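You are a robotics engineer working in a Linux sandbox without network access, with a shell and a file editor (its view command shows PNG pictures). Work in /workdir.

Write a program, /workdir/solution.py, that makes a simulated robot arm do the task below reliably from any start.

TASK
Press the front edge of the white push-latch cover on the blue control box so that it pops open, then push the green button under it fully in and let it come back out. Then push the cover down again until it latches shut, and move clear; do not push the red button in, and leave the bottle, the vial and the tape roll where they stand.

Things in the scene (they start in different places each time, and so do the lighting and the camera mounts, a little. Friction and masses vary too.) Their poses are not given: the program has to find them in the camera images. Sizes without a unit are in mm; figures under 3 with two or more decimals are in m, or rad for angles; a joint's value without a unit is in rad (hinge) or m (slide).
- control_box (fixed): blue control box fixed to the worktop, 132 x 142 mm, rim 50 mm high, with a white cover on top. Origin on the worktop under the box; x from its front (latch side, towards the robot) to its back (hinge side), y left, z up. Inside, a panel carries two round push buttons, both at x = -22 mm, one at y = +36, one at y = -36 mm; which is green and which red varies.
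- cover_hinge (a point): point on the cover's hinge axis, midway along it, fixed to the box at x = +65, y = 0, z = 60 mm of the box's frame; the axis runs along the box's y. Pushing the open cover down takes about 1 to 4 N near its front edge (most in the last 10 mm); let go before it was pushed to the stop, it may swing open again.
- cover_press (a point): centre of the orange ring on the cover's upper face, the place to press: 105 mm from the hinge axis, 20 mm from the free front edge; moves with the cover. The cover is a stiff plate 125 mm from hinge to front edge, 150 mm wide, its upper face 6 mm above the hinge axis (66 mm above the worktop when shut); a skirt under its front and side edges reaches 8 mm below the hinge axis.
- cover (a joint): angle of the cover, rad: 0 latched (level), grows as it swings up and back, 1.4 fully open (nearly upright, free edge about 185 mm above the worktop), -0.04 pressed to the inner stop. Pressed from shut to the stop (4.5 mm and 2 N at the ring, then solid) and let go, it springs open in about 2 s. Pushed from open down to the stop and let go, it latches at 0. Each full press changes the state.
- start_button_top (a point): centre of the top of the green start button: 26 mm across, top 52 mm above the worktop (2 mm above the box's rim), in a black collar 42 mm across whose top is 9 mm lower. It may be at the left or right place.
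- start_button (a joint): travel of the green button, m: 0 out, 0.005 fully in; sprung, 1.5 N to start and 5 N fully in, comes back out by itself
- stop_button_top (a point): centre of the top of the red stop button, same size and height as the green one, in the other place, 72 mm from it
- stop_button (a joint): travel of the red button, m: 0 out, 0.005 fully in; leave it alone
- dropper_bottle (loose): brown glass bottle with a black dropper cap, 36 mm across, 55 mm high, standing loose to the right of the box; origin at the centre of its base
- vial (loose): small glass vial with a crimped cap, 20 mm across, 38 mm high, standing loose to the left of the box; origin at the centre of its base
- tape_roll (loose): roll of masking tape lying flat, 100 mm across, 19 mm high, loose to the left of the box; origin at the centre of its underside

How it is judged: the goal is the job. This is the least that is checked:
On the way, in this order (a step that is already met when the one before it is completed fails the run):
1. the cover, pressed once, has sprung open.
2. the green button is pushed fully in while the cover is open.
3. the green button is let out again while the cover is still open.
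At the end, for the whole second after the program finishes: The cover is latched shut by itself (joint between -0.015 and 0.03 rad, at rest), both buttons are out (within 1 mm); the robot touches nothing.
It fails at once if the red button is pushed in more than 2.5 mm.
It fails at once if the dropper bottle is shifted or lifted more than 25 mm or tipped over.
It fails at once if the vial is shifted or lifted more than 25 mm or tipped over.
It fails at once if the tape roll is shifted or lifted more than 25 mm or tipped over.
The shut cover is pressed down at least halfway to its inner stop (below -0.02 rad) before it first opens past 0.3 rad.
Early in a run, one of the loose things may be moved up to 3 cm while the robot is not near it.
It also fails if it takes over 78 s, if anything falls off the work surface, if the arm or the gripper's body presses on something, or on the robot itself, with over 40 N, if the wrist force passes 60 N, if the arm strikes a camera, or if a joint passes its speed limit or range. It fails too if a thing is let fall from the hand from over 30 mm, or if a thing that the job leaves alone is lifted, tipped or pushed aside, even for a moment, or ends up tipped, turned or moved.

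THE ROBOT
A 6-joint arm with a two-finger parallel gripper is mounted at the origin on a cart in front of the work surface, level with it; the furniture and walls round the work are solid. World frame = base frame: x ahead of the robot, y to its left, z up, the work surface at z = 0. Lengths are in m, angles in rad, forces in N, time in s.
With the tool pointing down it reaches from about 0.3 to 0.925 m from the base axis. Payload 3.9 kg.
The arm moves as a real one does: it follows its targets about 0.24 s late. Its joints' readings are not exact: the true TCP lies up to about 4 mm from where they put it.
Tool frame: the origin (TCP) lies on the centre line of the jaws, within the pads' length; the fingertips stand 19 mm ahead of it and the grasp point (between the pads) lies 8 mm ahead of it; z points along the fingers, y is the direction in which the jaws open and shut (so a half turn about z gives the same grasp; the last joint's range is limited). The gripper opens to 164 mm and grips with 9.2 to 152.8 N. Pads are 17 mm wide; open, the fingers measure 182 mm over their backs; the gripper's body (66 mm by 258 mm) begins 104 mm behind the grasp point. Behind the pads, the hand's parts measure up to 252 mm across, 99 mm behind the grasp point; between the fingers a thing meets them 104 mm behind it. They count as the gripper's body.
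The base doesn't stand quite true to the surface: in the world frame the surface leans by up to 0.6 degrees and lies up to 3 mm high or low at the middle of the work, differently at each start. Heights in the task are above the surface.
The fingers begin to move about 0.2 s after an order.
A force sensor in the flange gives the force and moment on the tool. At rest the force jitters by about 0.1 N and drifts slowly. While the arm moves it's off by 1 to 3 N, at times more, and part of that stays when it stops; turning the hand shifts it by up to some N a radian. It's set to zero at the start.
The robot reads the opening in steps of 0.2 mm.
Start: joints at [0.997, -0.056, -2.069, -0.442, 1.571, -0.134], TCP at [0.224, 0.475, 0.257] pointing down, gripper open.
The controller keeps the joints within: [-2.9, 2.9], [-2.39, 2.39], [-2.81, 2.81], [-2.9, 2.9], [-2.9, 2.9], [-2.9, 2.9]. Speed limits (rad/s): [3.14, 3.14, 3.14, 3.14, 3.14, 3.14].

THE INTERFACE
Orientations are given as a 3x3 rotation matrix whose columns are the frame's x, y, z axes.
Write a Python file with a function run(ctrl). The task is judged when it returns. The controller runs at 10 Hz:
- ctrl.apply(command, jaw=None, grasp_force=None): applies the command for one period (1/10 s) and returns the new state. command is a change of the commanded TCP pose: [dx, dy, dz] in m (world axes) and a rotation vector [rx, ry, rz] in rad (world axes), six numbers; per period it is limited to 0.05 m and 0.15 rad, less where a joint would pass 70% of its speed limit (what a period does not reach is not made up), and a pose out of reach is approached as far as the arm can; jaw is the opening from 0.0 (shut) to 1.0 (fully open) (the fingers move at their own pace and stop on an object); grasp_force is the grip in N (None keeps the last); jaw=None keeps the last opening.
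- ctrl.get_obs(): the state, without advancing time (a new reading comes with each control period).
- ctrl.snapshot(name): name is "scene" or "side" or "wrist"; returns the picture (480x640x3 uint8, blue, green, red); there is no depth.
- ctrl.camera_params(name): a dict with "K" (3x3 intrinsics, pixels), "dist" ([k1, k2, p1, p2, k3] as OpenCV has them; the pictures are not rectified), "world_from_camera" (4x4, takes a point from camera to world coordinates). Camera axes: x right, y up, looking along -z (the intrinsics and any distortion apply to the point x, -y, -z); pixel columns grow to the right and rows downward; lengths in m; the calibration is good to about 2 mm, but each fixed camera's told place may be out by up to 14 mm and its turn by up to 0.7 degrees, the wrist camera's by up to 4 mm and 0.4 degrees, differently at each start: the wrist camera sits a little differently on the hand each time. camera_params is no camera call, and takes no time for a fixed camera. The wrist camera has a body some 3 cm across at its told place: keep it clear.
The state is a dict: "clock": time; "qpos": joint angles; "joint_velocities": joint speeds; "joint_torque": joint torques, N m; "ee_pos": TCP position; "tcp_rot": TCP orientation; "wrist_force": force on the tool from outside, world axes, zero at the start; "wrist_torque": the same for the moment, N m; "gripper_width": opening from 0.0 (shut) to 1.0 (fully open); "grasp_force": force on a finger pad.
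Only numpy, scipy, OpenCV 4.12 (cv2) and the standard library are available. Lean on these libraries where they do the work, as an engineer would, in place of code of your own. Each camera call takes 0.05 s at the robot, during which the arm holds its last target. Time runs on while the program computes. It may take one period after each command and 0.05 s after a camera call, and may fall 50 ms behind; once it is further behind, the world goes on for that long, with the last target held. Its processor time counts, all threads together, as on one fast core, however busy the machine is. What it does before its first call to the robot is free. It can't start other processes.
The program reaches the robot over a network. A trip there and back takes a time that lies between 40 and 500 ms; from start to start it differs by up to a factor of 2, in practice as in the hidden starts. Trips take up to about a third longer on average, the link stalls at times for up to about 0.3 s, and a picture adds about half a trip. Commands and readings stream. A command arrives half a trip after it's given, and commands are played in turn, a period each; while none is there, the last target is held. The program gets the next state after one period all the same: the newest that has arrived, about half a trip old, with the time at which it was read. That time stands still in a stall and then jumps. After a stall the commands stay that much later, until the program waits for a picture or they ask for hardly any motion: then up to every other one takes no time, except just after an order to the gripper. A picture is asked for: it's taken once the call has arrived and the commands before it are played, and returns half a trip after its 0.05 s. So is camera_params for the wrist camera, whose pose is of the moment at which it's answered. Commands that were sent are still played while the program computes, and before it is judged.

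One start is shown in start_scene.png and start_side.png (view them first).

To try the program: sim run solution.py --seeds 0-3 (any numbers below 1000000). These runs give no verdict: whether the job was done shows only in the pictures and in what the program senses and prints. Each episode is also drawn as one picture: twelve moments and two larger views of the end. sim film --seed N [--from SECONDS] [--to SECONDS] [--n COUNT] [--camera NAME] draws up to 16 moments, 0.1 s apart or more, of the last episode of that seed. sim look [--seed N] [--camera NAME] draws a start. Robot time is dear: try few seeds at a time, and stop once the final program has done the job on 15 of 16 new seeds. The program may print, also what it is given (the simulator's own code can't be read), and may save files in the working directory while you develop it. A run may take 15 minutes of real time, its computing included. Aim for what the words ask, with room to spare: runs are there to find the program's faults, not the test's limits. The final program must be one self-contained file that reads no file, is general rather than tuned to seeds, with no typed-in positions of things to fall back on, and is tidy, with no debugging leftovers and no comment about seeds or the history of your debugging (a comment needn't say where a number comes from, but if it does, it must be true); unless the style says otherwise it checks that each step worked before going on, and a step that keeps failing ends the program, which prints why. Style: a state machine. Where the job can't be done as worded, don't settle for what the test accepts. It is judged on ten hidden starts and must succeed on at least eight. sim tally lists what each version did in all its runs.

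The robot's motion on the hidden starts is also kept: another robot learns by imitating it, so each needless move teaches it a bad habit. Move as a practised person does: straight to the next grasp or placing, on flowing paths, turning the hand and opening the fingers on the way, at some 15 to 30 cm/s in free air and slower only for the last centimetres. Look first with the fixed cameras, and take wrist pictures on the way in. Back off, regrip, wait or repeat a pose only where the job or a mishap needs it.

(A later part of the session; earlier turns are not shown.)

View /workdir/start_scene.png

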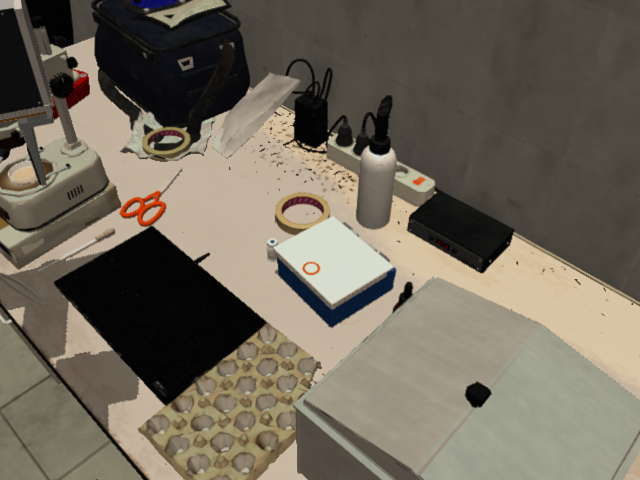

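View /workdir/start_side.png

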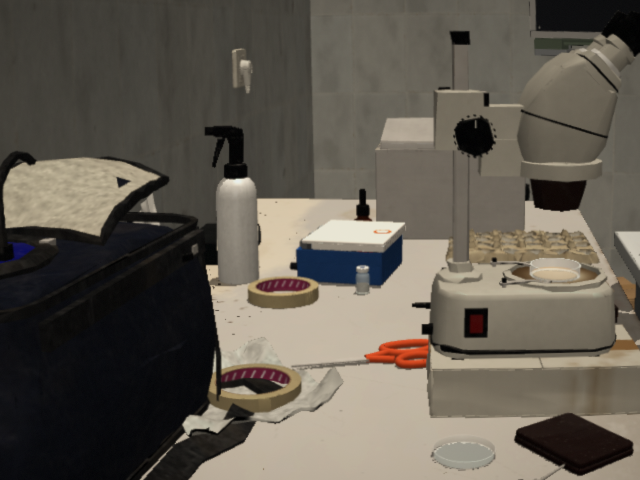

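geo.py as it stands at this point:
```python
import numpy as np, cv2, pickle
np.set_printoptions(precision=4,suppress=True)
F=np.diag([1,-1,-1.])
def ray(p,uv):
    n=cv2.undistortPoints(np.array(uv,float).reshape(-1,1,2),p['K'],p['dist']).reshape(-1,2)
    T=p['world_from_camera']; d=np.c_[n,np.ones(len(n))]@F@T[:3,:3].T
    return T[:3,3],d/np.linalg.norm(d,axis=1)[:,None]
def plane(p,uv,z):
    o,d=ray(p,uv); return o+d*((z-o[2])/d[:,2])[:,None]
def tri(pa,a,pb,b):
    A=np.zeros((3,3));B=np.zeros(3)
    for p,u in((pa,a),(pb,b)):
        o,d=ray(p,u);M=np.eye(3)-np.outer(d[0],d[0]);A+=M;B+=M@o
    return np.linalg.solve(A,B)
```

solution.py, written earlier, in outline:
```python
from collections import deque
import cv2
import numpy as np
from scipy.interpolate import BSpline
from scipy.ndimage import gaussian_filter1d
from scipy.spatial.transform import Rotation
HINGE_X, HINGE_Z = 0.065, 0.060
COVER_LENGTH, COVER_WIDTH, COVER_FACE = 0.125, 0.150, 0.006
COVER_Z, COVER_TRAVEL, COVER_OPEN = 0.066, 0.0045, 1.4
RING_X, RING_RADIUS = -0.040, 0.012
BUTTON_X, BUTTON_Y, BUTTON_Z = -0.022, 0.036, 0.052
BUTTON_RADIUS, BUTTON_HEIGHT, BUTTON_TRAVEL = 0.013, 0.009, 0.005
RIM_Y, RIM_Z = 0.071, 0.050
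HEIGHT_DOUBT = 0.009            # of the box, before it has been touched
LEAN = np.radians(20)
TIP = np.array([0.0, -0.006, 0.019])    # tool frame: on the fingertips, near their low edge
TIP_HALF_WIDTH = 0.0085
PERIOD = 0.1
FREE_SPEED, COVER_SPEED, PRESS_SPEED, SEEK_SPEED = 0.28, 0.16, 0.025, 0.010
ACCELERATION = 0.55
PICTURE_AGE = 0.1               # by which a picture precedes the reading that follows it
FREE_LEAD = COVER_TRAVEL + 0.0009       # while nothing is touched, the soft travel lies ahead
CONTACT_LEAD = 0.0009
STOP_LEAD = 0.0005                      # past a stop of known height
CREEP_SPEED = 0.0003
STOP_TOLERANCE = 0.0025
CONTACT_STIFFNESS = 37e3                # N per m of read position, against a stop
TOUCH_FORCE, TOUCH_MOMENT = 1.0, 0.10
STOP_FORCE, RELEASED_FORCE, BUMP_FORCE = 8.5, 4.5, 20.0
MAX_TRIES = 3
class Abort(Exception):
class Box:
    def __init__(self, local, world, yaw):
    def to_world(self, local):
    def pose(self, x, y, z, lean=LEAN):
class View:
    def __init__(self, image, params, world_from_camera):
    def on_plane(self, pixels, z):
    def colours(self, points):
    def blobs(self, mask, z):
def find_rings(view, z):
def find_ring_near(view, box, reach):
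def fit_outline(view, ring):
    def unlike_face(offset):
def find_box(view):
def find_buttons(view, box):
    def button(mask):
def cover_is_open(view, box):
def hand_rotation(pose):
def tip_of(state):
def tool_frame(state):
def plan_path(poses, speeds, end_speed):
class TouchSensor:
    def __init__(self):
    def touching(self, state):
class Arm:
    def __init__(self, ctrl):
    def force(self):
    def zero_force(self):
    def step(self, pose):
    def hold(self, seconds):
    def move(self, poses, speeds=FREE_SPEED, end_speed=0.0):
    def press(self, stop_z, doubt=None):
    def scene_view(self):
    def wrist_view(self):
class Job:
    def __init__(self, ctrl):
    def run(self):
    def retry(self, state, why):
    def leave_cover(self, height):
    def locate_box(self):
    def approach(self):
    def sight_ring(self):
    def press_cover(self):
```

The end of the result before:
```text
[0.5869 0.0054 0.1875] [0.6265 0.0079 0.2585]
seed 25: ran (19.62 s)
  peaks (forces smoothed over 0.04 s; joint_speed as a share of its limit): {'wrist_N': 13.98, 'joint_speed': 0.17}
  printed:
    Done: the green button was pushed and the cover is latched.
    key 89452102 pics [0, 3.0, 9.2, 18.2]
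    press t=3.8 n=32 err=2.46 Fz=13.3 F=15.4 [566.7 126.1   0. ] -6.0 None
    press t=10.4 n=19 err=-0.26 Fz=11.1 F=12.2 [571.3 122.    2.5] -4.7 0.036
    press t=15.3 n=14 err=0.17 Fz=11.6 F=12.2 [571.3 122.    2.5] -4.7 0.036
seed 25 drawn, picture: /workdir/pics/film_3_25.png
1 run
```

View /workdir/pics/film_3_25.png

```bash
cd /workdir; sim film --seed 25 --from 11 --to 17.5 --n 16 --camera side; cat > a4.py <<'E'
import sys
from geo import *; import solution as S
from scipy.spatial.transform import Rotation as R
L,P,E=pickle.load(open(f'd/r_{sys.argv[1]}.pkl','rb'))
o,yaw=E[-1][5:7];A=R.from_euler('z',yaw).as_matrix()
for i,(p,s) in enumerate(L): print(i,'%.2f'%s['clock'],np.round((p[:3]-o)@A*1e3,1),np.round((S.tip_of(s)-o)@A*1e3,1),np.round(s['wrist_force'],1),np.round(s['wrist_torque'],2))
E
python3 a4.py 89452102
```

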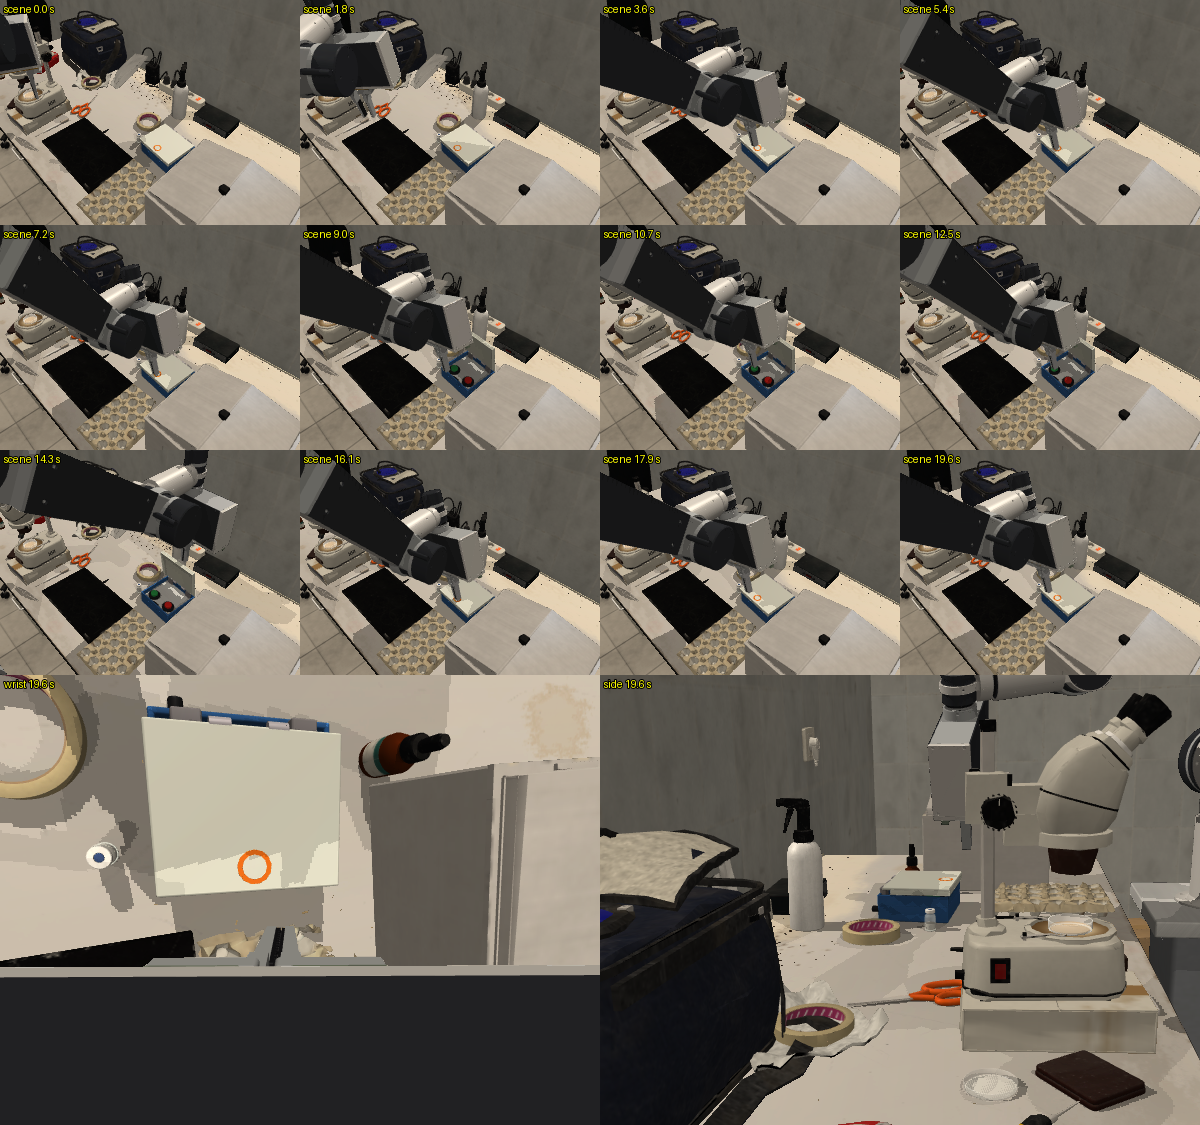

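```text
picture: /workdir/pics/part_0_25.png
0 0.53 [-378.   321.3  235.1] [-381.4  325.   235.8] [-0.2 -0.1  0.1] [ 0.01 -0.01 -0.01]
1 0.62 [-371.4  314.   233.9] [-381.4  325.   235.8] [ 0.2 -0.1  0.1] [0. 0. 0.]
2 0.72 [-361.3  302.9  232. ] [-381.4  325.   235.8] [-0.3  0.2 -0.2] [ 0.01 -0.    0.  ]
3 0.82 [-347.8  288.1  229.4] [-380.2  324.4  236.2] [-0.4  0.4  0.8] [0.09 0.04 0.01]
4 0.93 [-330.9  269.7  226. ] [-376.7  320.6  235.5] [-1.1  1.2  0.8] [0.07 0.05 0.02]
5 1.02 [-312.9  249.9  222.3] [-370.2  313.4  234.2] [-1.5  1.5  0.9] [0.07 0.06 0.  ]
6 1.12 [-295.   230.2  218.4] [-360.7  303.1  232.3] [-0.2  1.1  0.3] [0.04 0.06 0.01]
7 1.23 [-277.   210.6  214.4] [-348.9  290.3  230. ] [-1.2  1.   0.4] [ 0.11  0.11 -0.  ]
8 1.27 [-259.1  190.9  210.1] [-341.8  282.8  228.7] [-0.7  0.7  1.1] [0.1  0.11 0.  ]
9 1.42 [-241.2  171.3  205.7] [-318.9  258.2  224. ] [-1.2 -0.1  0.3] [ 0.11  0.12 -0.  ]
10 1.52 [-223.3  151.7  200.9] [-300.1  237.7  220. ] [-1.2  1.2  0.8] [0.1  0.16 0.  ]
11 1.59 [-205.5  132.1  195.9] [-288.3  224.9  217.4] [-0.5  0.9  0.8] [ 0.16  0.15 -0.  ]
12 1.72 [-187.7  112.6  190.5] [-266.   200.5  212.2] [-0.3  1.8  0.7] [ 0.2   0.18 -0.01]
13 1.80 [-169.9   93.2  184.7] [-251.2  184.3  208.9] [-1.2  0.7  0.5] [ 0.25  0.19 -0.02]
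14 1.90 [-152.3   73.9  178.4] [-233.2  164.8  204.7] [-1.   0.   1.8] [ 0.29  0.19 -0.01]
15 2.01 [-134.8   54.7  171.3] [-213.9  143.6  199.5] [0.2 0.2 1.9] [ 0.36  0.2  -0.01]
16 2.11 [-117.5   35.7  163.2] [-196.2  124.1  194.3] [0.3 0.6 0.7] [ 0.42  0.17 -0.01]
17 2.22 [-100.6   17.2  153.6] [-177.7  102.5  187.3] [-0.7  0.9 -0.4] [ 0.45  0.19 -0.02]
18 2.27 [-86.8   2.1 143.4] [-167.7   91.1  183.6] [-0.4  1.   0.3] [ 0.51  0.16 -0.01]
19 2.42 [-77.   -8.6 133.1] [-142.8   63.9  174.2] [-0.3  0.2  0.7] [ 0.58  0.11 -0.01]
20 2.52 [-71.6 -14.6 123.3] [-124.2   43.4  165.9] [-0.4  0.   0.2] [ 0.63  0.06 -0.01]
21 2.62 [-70.  -16.4 116.1] [-108.    25.5  157. ] [-0.4  0.4  0.7] [ 0.63 -0.04 -0.  ]
22 2.70 [-69.9 -16.5 113.5] [-97.3  13.6 149.9] [0.6 0.2 0.7] [ 0.67 -0.07  0.  ]
23 3.18 [-66.8 -13.9 110.9] [-69.9 -15.3 116.5] [-0.6  0.6  0.6] [ 0.78 -0.12  0.01]
24 3.27 [-60.7  -8.8 105. ] [-69.6 -15.7 115.3] [-1.   0.4  0.1] [ 0.79 -0.12 -0.  ]
25 3.35 [-52.6  -1.9  95. ] [-69.6 -15.9 114.7] [-0.8  1.   0.7] [ 0.77 -0.08 -0.02]
26 3.47 [-46.9   2.8  84. ] [-69.3 -15.9 112.8] [-1.1  0.1  0.4] [ 0.73 -0.01 -0.05]
27 3.58 [-45.1   4.4  76. ] [-65.9 -13.6 109.6] [-1.4  0.7  1.4] [ 0.71 -0.03 -0.04]
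28 3.67 [-44.9   4.5  72.5] [-60.7  -9.6 104.8] [-0.6  0.6  0.2] [ 0.79 -0.13 -0.01]
29 3.77 [-44.9   4.5  72.5] [-54.6  -4.4  97. ] [-0.4  1.4  0.9] [ 0.79 -0.13  0.  ]
30 3.87 [-44.9   4.5  72.5] [-50.3  -0.5  89.2] [0.  1.8 0.7] [ 0.84 -0.15  0.01]
31 3.97 [-44.9   4.5  72.5] [-47.5   2.2  81.5] [-0.3  1.  -0.4] [ 0.84 -0.15  0.01]
32 4.07 [-44.9   4.5  72.4] [-46.1   3.5  76.6] [ 0.   1.3 -0.1] [ 0.82 -0.11 -0.  ]
33 4.17 [-44.9   4.5  71.4] [-45.4   4.1  74.4] [-0.2  0.4  0.8] [ 0.83 -0.1  -0.  ]
34 4.28 [-44.9   4.5  70.4] [-45.    4.4  73.5] [-0.5  0.9  0.7] [ 0.79 -0.1   0.  ]
35 4.37 [-44.9   4.5  69.4] [-44.8   4.6  73.2] [-0.6  0.6  0.9] [ 0.8  -0.1  -0.01]
36 4.47 [-44.9   4.5  68.4] [-44.6   4.7  72.9] [-0.4  0.8  1. ] [ 0.78 -0.11 -0.01]
37 4.57 [-44.9   4.5  67.5] [-44.3   4.8  72.4] [-0.5  0.8  0.6] [ 0.78 -0.09 -0.01]
38 4.65 [-44.9   4.5  67. ] [-44.    4.9  71.9] [-0.6  1.   0.7] [ 0.79 -0.1  -0.01]
39 4.78 [-44.9   4.5  66.5] [-44.1   4.9  70.5] [-0.5  1.4  0.7] [ 0.78 -0.1  -0.02]
40 4.88 [-44.9   4.5  65.5] [-44.4   4.8  69.5] [-0.6  1.1  0.7] [ 0.78 -0.1  -0.01]
41 4.97 [-44.9   4.5  64.5] [-44.6   4.7  68.4] [-0.5  0.9  0.6] [ 0.79 -0.1  -0.  ]
42 5.08 [-44.9   4.5  63.5] [-44.7   4.7  67.7] [-0.6  0.9  0.4] [ 0.78 -0.09 -0.01]
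43 5.17 [-44.9   4.5  62.5] [-44.7   4.7  67.1] [-0.6  1.1  1. ] [ 0.8  -0.1  -0.01]
44 5.28 [-44.9   4.5  61.7] [-44.7   4.7  66.3] [-1.2  1.   2.9] [ 0.59  0.17 -0.08]
45 5.38 [-44.9   4.5  61.7] [-44.7   4.6  65.4] [-1.1  1.   2.3] [ 0.64  0.19 -0.1 ]
46 5.45 [-44.9   4.5  61.6] [-44.7   4.6  64.7] [-1.1  1.3  2. ] [ 0.65  0.21 -0.12]
47 5.54 [-44.9   4.5  61.6] [-44.8   4.6  63.8] [-1.3  1.2  2.4] [ 0.66  0.23 -0.11]
48 5.67 [-44.9   4.5  61.6] [-44.8   4.6  62.7] [-1.1  0.9  2.1] [ 0.67  0.2  -0.09]
49 5.72 [-44.9   4.5  61.5] [-44.8   4.6  62.4] [-1.1  0.9  2.5] [ 0.68  0.21 -0.11]
50 5.88 [-44.9   4.5  61.5] [-44.8   4.6  62. ] [-1.2  1.2  2.5] [ 0.65  0.22 -0.11]
51 5.97 [-44.9   4.5  61.1] [-44.8   4.6  62. ] [-1.4  1.3  2.5] [ 0.65  0.22 -0.11]
52 6.08 [-44.9   4.5  61.1] [-44.8   4.6  61.9] [-1.5  1.5  2.3] [ 0.65  0.24 -0.11]
53 6.17 [-44.9   4.5  61. ] [-44.8   4.6  61.9] [-1.5  1.1  2.6] [ 0.64  0.25 -0.12]
54 6.26 [-44.9   4.5  61. ] [-44.8   4.6  61.8] [-1.7  1.2  2.6] [ 0.64  0.26 -0.13]
55 6.35 [-44.9   4.5  60.9] [-44.8   4.6  61.6] [-1.7  1.1  2.5] [ 0.65  0.25 -0.13]
56 6.47 [-44.9   4.5  60.7] [-44.8   4.6  61.5] [-2.4  1.1  3.7] [ 0.53  0.47 -0.2 ]
57 6.58 [-44.9   4.5  60.6] [-44.8   4.6  61.4] [-3.3  0.7  5. ] [ 0.4   0.68 -0.26]
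58 6.67 [-44.9   4.5  60.5] [-44.8   4.7  61.4] [-3.7  0.3  5.9] [ 0.23  0.77 -0.29]
59 6.78 [-44.9   4.5  60.5] [-44.8   4.7  61.3] [-4.6  0.3  7. ] [ 0.09  0.98 -0.36]
60 6.88 [-44.9   4.5  60.4] [-44.8   4.7  61.3] [-5.5  0.4  8.5] [-0.07  1.24 -0.43]
61 6.94 [-45.1   4.5  65.3] [-44.7   4.7  61.2] [-6.3  0.1  9.8] [-0.22  1.45 -0.49]
62 7.07 [-47.1   4.6  74.9] [-44.7   4.7  61.2] [-7.3 -0.5 11.5] [-0.42  1.74 -0.59]
63 7.12 [-53.4   4.7  86.9] [-44.7   4.7  61.2] [-7.8 -0.1 12. ] [-0.48  1.85 -0.62]
64 7.22 [-64.5   4.9  96.9] [-44.7   4.7  61.1] [-7.8 -0.2 12.8] [-0.55  1.93 -0.65]
65 7.22 [-75.5   5.2 102.7] [-44.7   4.7  61.1] [-7.8 -0.2 12.8] [-0.55  1.93 -0.65]
66 7.47 [-82.5   5.3 105.3] [-47.6   4.3  69.9] [ 0.5  0.9 -0.1] [ 0.73 -0.34  0.08]
67 7.58 [-84.9   5.4 106. ] [-50.    4.6  78.6] [0.7 1.1 1.6] [ 0.65 -0.32  0.07]
68 7.64 [-84.9   5.4 106. ] [-51.6   4.9  83.1] [ 1.3  1.  -0.4] [ 0.73 -0.28  0.07]
69 7.73 [-84.9   5.4 106. ] [-56.3   5.3  90. ] [1.3 1.  0.5] [ 0.69 -0.33  0.08]
70 7.88 [-84.9   5.4 106. ] [-69.6   5.6  99.1] [-0.8  0.3  0.9] [ 0.8  -0.04 -0.02]
71 7.97 [-84.9   5.4 106. ] [-75.9   5.6 102.4] [-0.8  1.   0.7] [ 0.78 -0.03 -0.04]
72 8.06 [-84.9   5.4 106. ] [-80.4   5.7 104.5] [-0.1  1.1  0.5] [ 0.78 -0.02 -0.03]
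73 8.18 [-84.9   5.4 106. ] [-83.3   5.6 105.6] [-0.5  1.   0.3] [ 0.79 -0.06 -0.02]
74 8.28 [-84.9   5.4 106. ] [-84.1   5.5 106. ] [0.3 1.1 0.5] [ 0.79 -0.06 -0.01]
75 8.28 [-84.9   5.4 106. ] [-84.2   5.5 106. ] [0.2 1.1 0.4] [ 0.77 -0.06 -0.02]
76 8.28 [-84.9   5.4 106. ] [-84.2   5.5 106. ] [0.2 1.1 0.4] [ 0.77 -0.06 -0.02]
77 8.56 [-84.9   5.4 106. ] [-84.7   5.5 106.2] [ 0.1  1.2 -0.1] [ 0.77 -0.09  0.  ]
78 8.68 [-84.9   5.4 106. ] [-84.8   5.5 106.2] [0.1 1.4 0.2] [ 0.79 -0.08 -0.01]
79 8.77 [-84.9   5.4 106. ] [-84.8   5.5 106.3] [0.4 1.3 0. ] [ 0.79 -0.08 -0.01]
80 9.24 [-80.7   7.4 105.7] [-84.8   5.5 106.3] [-0.   0.9  0.3] [ 0.78 -0.07 -0.01]
81 9.35 [-72.2  11.5 105.1] [-84.8   5.5 106.3] [0.2 1.2 0.3] [ 0.79 -0.08 -0.02]
82 9.45 [-59.6  17.7 103.7] [-84.8   5.5 106.3] [-0.2  1.   0.2] [ 0.78 -0.07 -0.  ]
83 9.55 [-43.9  25.4 101.3] [-84.5   5.7 106. ] [-1.3  0.7 -0.5] [ 0.75  0.03 -0.04]
84 9.64 [-31.6  31.3  98. ] [-81.    7.5 105.9] [-1.2  0.7 -0. ] [ 0.79 -0.08 -0.02]
85 9.72 [-24.1  35.   93.8] [-76.6   9.6 105.7] [-1.6  0.5  0.4] [ 0.74 -0.02 -0.04]
86 9.85 [-22.   36.   89.3] [-64.4  15.7 104.5] [-1.6  0.4 -0.2] [ 0.75 -0.05 -0.04]
87 9.95 [-22.   36.   81.8] [-52.   21.8 102.7] [-0.8  0.6  0.3] [ 0.78 -0.1  -0.01]
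88 10.05 [-22.   36.   70.1] [-40.2  27.6  99.9] [-0.4  1.3  1.1] [ 0.81 -0.15  0.02]
89 10.16 [-22.   36.   60.7] [-31.2  31.9  95.6] [ 0.4  1.  -0. ] [ 0.82 -0.16  0.02]
90 10.25 [-22.  36.  56.] [-26.4  34.1  91.5] [-0.3  1.3  0.8] [ 0.8  -0.16  0.01]
91 10.36 [-22.   36.   53.5] [-23.2  35.6  84.5] [0.3 1.3 1. ] [ 0.81 -0.11  0.01]
92 10.46 [-22.  36.  51.] [-21.6  36.3  76. ] [-0.5  1.1  1.2] [ 0.79 -0.12  0.01]
93 10.55 [-22.   36.   48.5] [-21.8  36.2  67.7] [-0.4  0.6 -0.3] [ 0.81 -0.07  0.  ]
94 10.66 [-22.   36.   46.5] [-21.9  36.2  60.7] [-0.8  0.8 -0.1] [ 0.81 -0.08 -0.01]
95 10.75 [-22.   36.   46.5] [-21.8  36.2  56.7] [-0.   0.7  0.4] [ 0.8  -0.06 -0.01]
96 10.83 [-22.   36.   46.4] [-21.8  36.2  54. ] [-0.3  0.9  1.2] [ 0.79 -0.08 -0.  ]
97 10.91 [-22.   36.   46.4] [-21.8  36.2  51.8] [-0.5  1.   1. ] [ 0.76 -0.06 -0.01]
98 11.06 [-22.   36.   46.4] [-21.7  36.2  48.7] [-1.9  1.1  3.7] [ 0.53  0.34 -0.15]
99 11.13 [-22.   36.   46.3] [-21.7  36.2  47.9] [-2.2  1.5  4.3] [ 0.48  0.4  -0.14]
100 11.25 [-22.   36.   46.3] [-21.7  36.2  47.3] [-2.   1.1  5.2] [ 0.44  0.43 -0.17]
101 11.36 [-22.   36.   46.3] [-21.7  36.2  47.1] [-2.2  1.5  5.4] [ 0.45  0.41 -0.15]
102 11.46 [-22.   36.   46.2] [-21.7  36.2  46.9] [-1.8  1.4  5.2] [ 0.46  0.36 -0.14]
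103 11.56 [-22.  36.  46.] [-21.8  36.2  46.8] [-1.9  1.5  5.7] [ 0.48  0.32 -0.13]
104 11.66 [-22.   36.   45.9] [-21.8  36.2  46.8] [-1.6  1.3  5.5] [ 0.49  0.29 -0.11]
105 11.73 [-22.   36.   45.9] [-21.8  36.2  46.7] [-1.   1.4  5.6] [ 0.49  0.25 -0.1 ]
106 11.85 [-22.   36.   45.8] [-21.8  36.2  46.6] [-1.4  1.6  6.1] [ 0.46  0.26 -0.11]
107 11.95 [-22.   36.   45.7] [-21.7  36.2  46.6] [-2.   1.4  7.4] [ 0.34  0.48 -0.19]
108 12.04 [-22.   36.   45.7] [-21.7  36.2  46.5] [-2.9  1.3  8.2] [ 0.23  0.63 -0.23]
109 12.16 [-22.   36.   45.6] [-21.7  36.2  46.5] [-3.1  1.4  9. ] [ 0.13  0.79 -0.27]
110 12.23 [-22.   36.   51.4] [-21.7  36.2  46.5] [-3.7  1.2  9.8] [ 0.07  0.9  -0.31]
111 12.36 [-21.9  35.9  60.8] [-21.7  36.2  46.4] [-4.4  1.2 11. ] [-0.04  1.09 -0.37]
112 12.43 [-21.6  35.5  76.1] [-21.7  36.2  46.4] [-4.9  1.  11.1] [-0.07  1.19 -0.4 ]
113 12.53 [-20.7  34.4  96.5] [-21.7  36.2  46.5] [-3.8  1.6  9.9] [ 0.1   0.92 -0.32]
114 12.66 [-18.6  32.  121.7] [-22.4  35.9  50. ] [2.1 1.6 1.4] [ 0.83 -0.68  0.18]
115 12.72 [-14.9  27.4 148.1] [-23.2  35.6  54.2] [ 0.1  0.7 -1.6] [ 0.82 -0.04 -0.02]
116 12.85 [ -9.3  20.7 169.9] [-22.8  35.6  68.9] [ 0.2  0.7 -0.7] [ 0.84 -0.09 -0.01]
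117 12.90 [ -1.3  12.4 187.1] [-22.3  35.4  76.9] [-0.4  1.  -0.9] [ 0.86 -0.07 -0.01]
118 13.05 [  9.3   6.1 199.7] [-19.7  33.2 107.5] [-1.   1.4 -0.5] [ 0.85 -0.06 -0.03]
119 13.16 [ 22.    2.2 207.7] [-16.   29.5 133. ] [-0.4  2.1 -0.1] [ 0.76 -0.04 -0.02]
120 13.26 [ 37.5   0.2 211.6] [-11.1  24.1 155.1] [-0.5  2.2  0.5] [ 0.63 -0.03 -0.03]
121 13.36 [ 55.9  -0.  211.4] [ -4.3  17.4 173.9] [-1.2  1.3  1. ] [ 0.45 -0.01 -0.02]
122 13.45 [ 70.   -0.  207.6] [  4.   11.7 187.5] [-1.   0.7  1.3] [ 0.33 -0.   -0.02]
123 13.55 [ 78.2   0.  201.1] [ 15.1   6.9 198.5] [-2.1 -0.1  0.8] [ 0.21  0.07 -0.02]
124 13.64 [ 81.8  -0.  191.7] [ 27.8   4.  205.6] [-1.8  0.   1.3] [ 0.14  0.03 -0.02]
125 13.75 [ 81.4   0.  178.5] [ 44.5   2.2 208.9] [-0.1  0.9  1.4] [ 0.05 -0.06 -0.  ]
126 13.82 [ 78.3   0.  168.7] [ 55.1   1.4 208.1] [-0.6  0.7  1.3] [-0.01 -0.09 -0.  ]
127 13.96 [ 73.2  -0.  164.9] [ 70.1   0.7 202.5] [0.6 0.6 0.8] [-0.04 -0.11 -0.01]
128 14.04 [ 64.6   0.  164.4] [ 75.8   0.5 196.2] [-0.7  0.8 -0.4] [-0.07 -0.02 -0.01]
129 14.16 [ 51.   0. 163.] [ 79.6   0.4 185.3] [0.6 0.6 0.6] [-0.05 -0.1  -0.01]
130 14.24 [ 35.9  -0.  159.5] [ 78.5   0.3 177. ] [0.5 1.9 0.3] [-0.06 -0.06 -0.  ]
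131 14.36 [ 21.5   0.  153.8] [ 74.1  -0.1 169.3] [1.2 0.4 0.2] [-0.12 -0.1  -0.  ]
132 14.46 [  8.1  -0.  146.1] [ 66.7  -0.3 165.7] [0.9 0.6 0.3] [-0.1  -0.09  0.  ]
133 14.55 [ -4.1  -0.  136.5] [ 57.3  -0.3 164.1] [ 5.1 -0.1  1.7] [-0.25 -1.35  0.02]
134 14.66 [-14.8   0.  125.4] [ 43.6  -0.2 161.1] [ 1.7 -1.   2.5] [-0.36 -0.46  0.04]
135 14.74 [-23.8  -0.  112.8] [ 32.2  -0.1 157.2] [ 1.3 -0.4  2.8] [-0.37 -0.44  0.06]
136 14.84 [-31.    0.   99.1] [ 18.6  -0.  150.7] [ 2.4 -1.5  1.6] [-0.28 -0.53  0.07]
137 14.95 [-35.9  -0.   85.2] [  4.9   0.1 141.5] [3.4 0.  0.8] [ 0.09 -0.81  0.14]
138 15.06 [-38.5  -0.   75.4] [ -7.1   0.4 131.4] [3.5 0.3 1.5] [ 0.32 -0.85  0.18]
139 15.15 [-39.7  -0.   70.5] [-16.    0.5 120.9] [3.  0.5 1.7] [ 0.43 -0.84  0.2 ]
140 15.26 [-39.7  -0.   68. ] [-24.6   0.5 107.1] [2.8 0.8 2.2] [ 0.49 -0.91  0.24]
141 15.32 [-39.7  -0.   65.5] [-29.    0.5  98.3] [1.9 0.9 1.5] [ 0.6  -0.73  0.2 ]
142 15.46 [-39.7  -0.   63. ] [-35.    0.4  83.5] [1.9 0.7 1.5] [ 0.68 -0.6   0.17]
143 15.54 [-39.7  -0.   61. ] [-37.1   0.3  77.3] [2.4 0.9 1.9] [ 0.68 -0.68  0.2 ]
144 15.63 [-39.7  -0.   61. ] [-38.2   0.2  72.7] [2.5 1.2 2.4] [ 0.65 -0.81  0.22]
145 15.73 [-39.7  -0.   60.9] [-38.6   0.2  69.1] [3.5 1.6 3.8] [ 0.62 -0.87  0.26]
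146 15.80 [-39.7  -0.   60.9] [-38.8   0.2  67.1] [2.6 1.1 3.6] [ 0.6  -0.9   0.26]
147 15.95 [-39.7  -0.   60.9] [-39.4   0.1  63.3] [2.  1.7 1.8] [ 0.71 -0.6   0.17]
148 16.02 [-39.7  -0.   60.8] [-39.6   0.   62.3] [1.7 1.4 2.2] [ 0.67 -0.64  0.18]
149 16.13 [-39.7  -0.   60.8] [-39.6   0.   61.6] [1.5 1.1 4.2] [ 0.45 -0.54  0.13]
150 16.25 [-39.7  -0.   60.7] [-39.5   0.1  61.5] [-0.1  0.9  6.9] [ 0.15 -0.04 -0.  ]
151 16.36 [-39.7  -0.   60.6] [-39.4   0.1  61.5] [-1.1  0.9  7.8] [ 0.07  0.15 -0.08]
152 16.45 [-39.7  -0.   60.6] [-39.4   0.1  61.5] [-1.4  1.   8.2] [ 0.02  0.25 -0.1 ]
153 16.55 [-39.7  -0.   60.6] [-39.4   0.1  61.4] [-2.   0.8  8.9] [-0.04  0.35 -0.14]
154 16.63 [-39.8   0.   65.2] [-39.4   0.1  61.4] [-2.1  1.   9.5] [-0.1   0.49 -0.18]
155 16.74 [-40.7  -0.   74.5] [-39.4   0.1  61.4] [-3.   0.9 10.9] [-0.18  0.68 -0.24]
156 16.82 [-44.  -0.  88.] [-39.4   0.1  61.4] [-3.6  0.9 11.6] [-0.23  0.8  -0.29]
157 16.96 [-51.5   0.  103.1] [-39.6   0.   61.6] [1.7 1.6 5.1] [ 0.47 -0.56  0.15]
158 17.04 [-62.2   0.  114.9] [-41.3  -0.5  62.8] [ 0.2  0.7 -0.5] [ 0.8  -0.17  0.03]
159 17.15 [-71.7   0.  121.7] [-42.3  -0.5  70. ] [-0.8  1.2 -0.9] [ 0.83 -0.12  0.  ]
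160 17.25 [-77.9   0.  125. ] [-44.3  -0.2  81.3] [ 1.2  1.3 -0.8] [ 0.81 -0.14  0.03]
161 17.32 [-80.   0. 126.] [-47.9  -0.1  90.9] [-0.3  1.1 -1.4] [ 0.78 -0.06 -0.01]
162 17.46 [-80.   0. 126.] [-56.8   0.5 107.8] [-0.5  1.6  0.2] [ 0.77 -0.09 -0.  ]
163 17.55 [-80.   0. 126.] [-64.6   0.5 115.8] [-0.2  1.1  0.8] [ 0.77 -0.03 -0.02]
164 17.65 [-80.   0. 126.] [-71.7   0.5 121.3] [-0.6  0.9  0.6] [ 0.76 -0.01 -0.03]
165 17.73 [-80.   0. 126.] [-75.3   0.3 123.6] [-0.5  1.1  0.5] [ 0.78 -0.   -0.03]
166 17.83 [-80.   0. 126.] [-78.1   0.2 125.2] [0.2 0.5 0.4] [ 0.8  -0.03 -0.03]
```

View /workdir/pics/part_0_25.png

```bash
cd /workdir; cat > a5.py <<'E'
from geo import *; import solution as S
L,P,E=pickle.load(open('d/r_89452102.pkl','rb'))
def par(d):
    T=np.eye(4);T[:3,:3]=d['axes']@F;T[:3,3]=d['origin'];return dict(K=d['K'],dist=d['dist'],world_from_camera=T)
cv2.imwrite('m.png',cv2.resize(np.vstack([np.hstack([P[0][1]['image'],P[1][1]['image']]),np.hstack([P[2][1]['image'],P[3][1]['image']])]),None,fx=1.5,fy=1.5))
L1,P1,_,_=pickle.load(open('d/e1.pkl','rb'))
print(plane(P1[1][3],[[409,116],[424,290]],0.002))
for z in(.18,.19,.2,.21): print(plane(P1[1][3],[[537,95],[525,300]],z),plane(P1[5][3],[[602,77]],z))
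E
python3 a5.py
```

View /workdir/m.png

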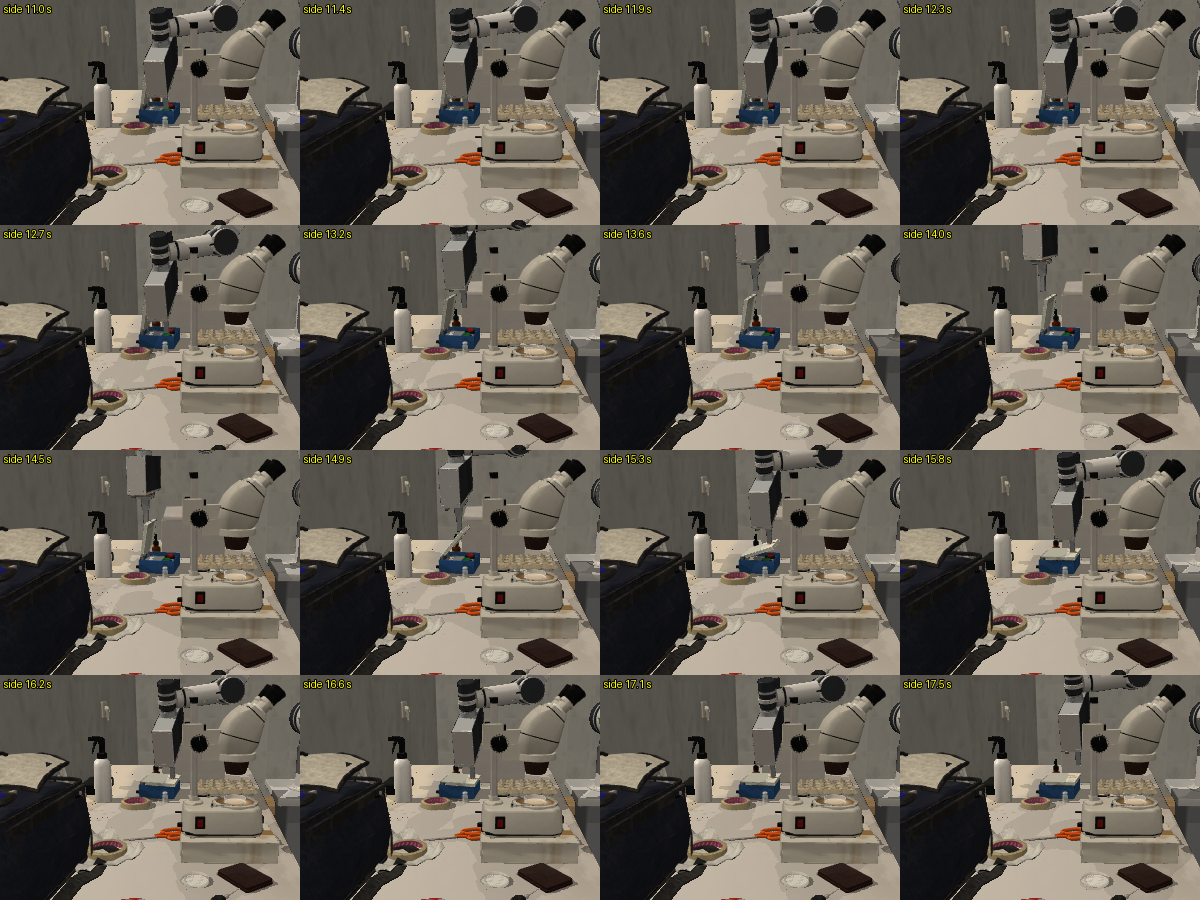

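```text
[[ 0.591  -0.0199  0.002 ]
 [ 0.4178 -0.0302  0.002 ]]
[[ 0.5897 -0.0008  0.18  ]
 [ 0.4811  0.0019  0.18  ]] [[ 0.5854 -0.0037  0.18  ]]
[[0.589  0.0082 0.19  ]
 [0.4867 0.0108 0.19  ]] [[0.5843 0.0076 0.19  ]]
[[0.5883 0.0172 0.2   ]
 [0.4922 0.0196 0.2   ]] [[0.5833 0.0189 0.2   ]]
[[0.5876 0.0262 0.21  ]
 [0.4977 0.0285 0.21  ]] [[0.5822 0.0302 0.21  ]]
```

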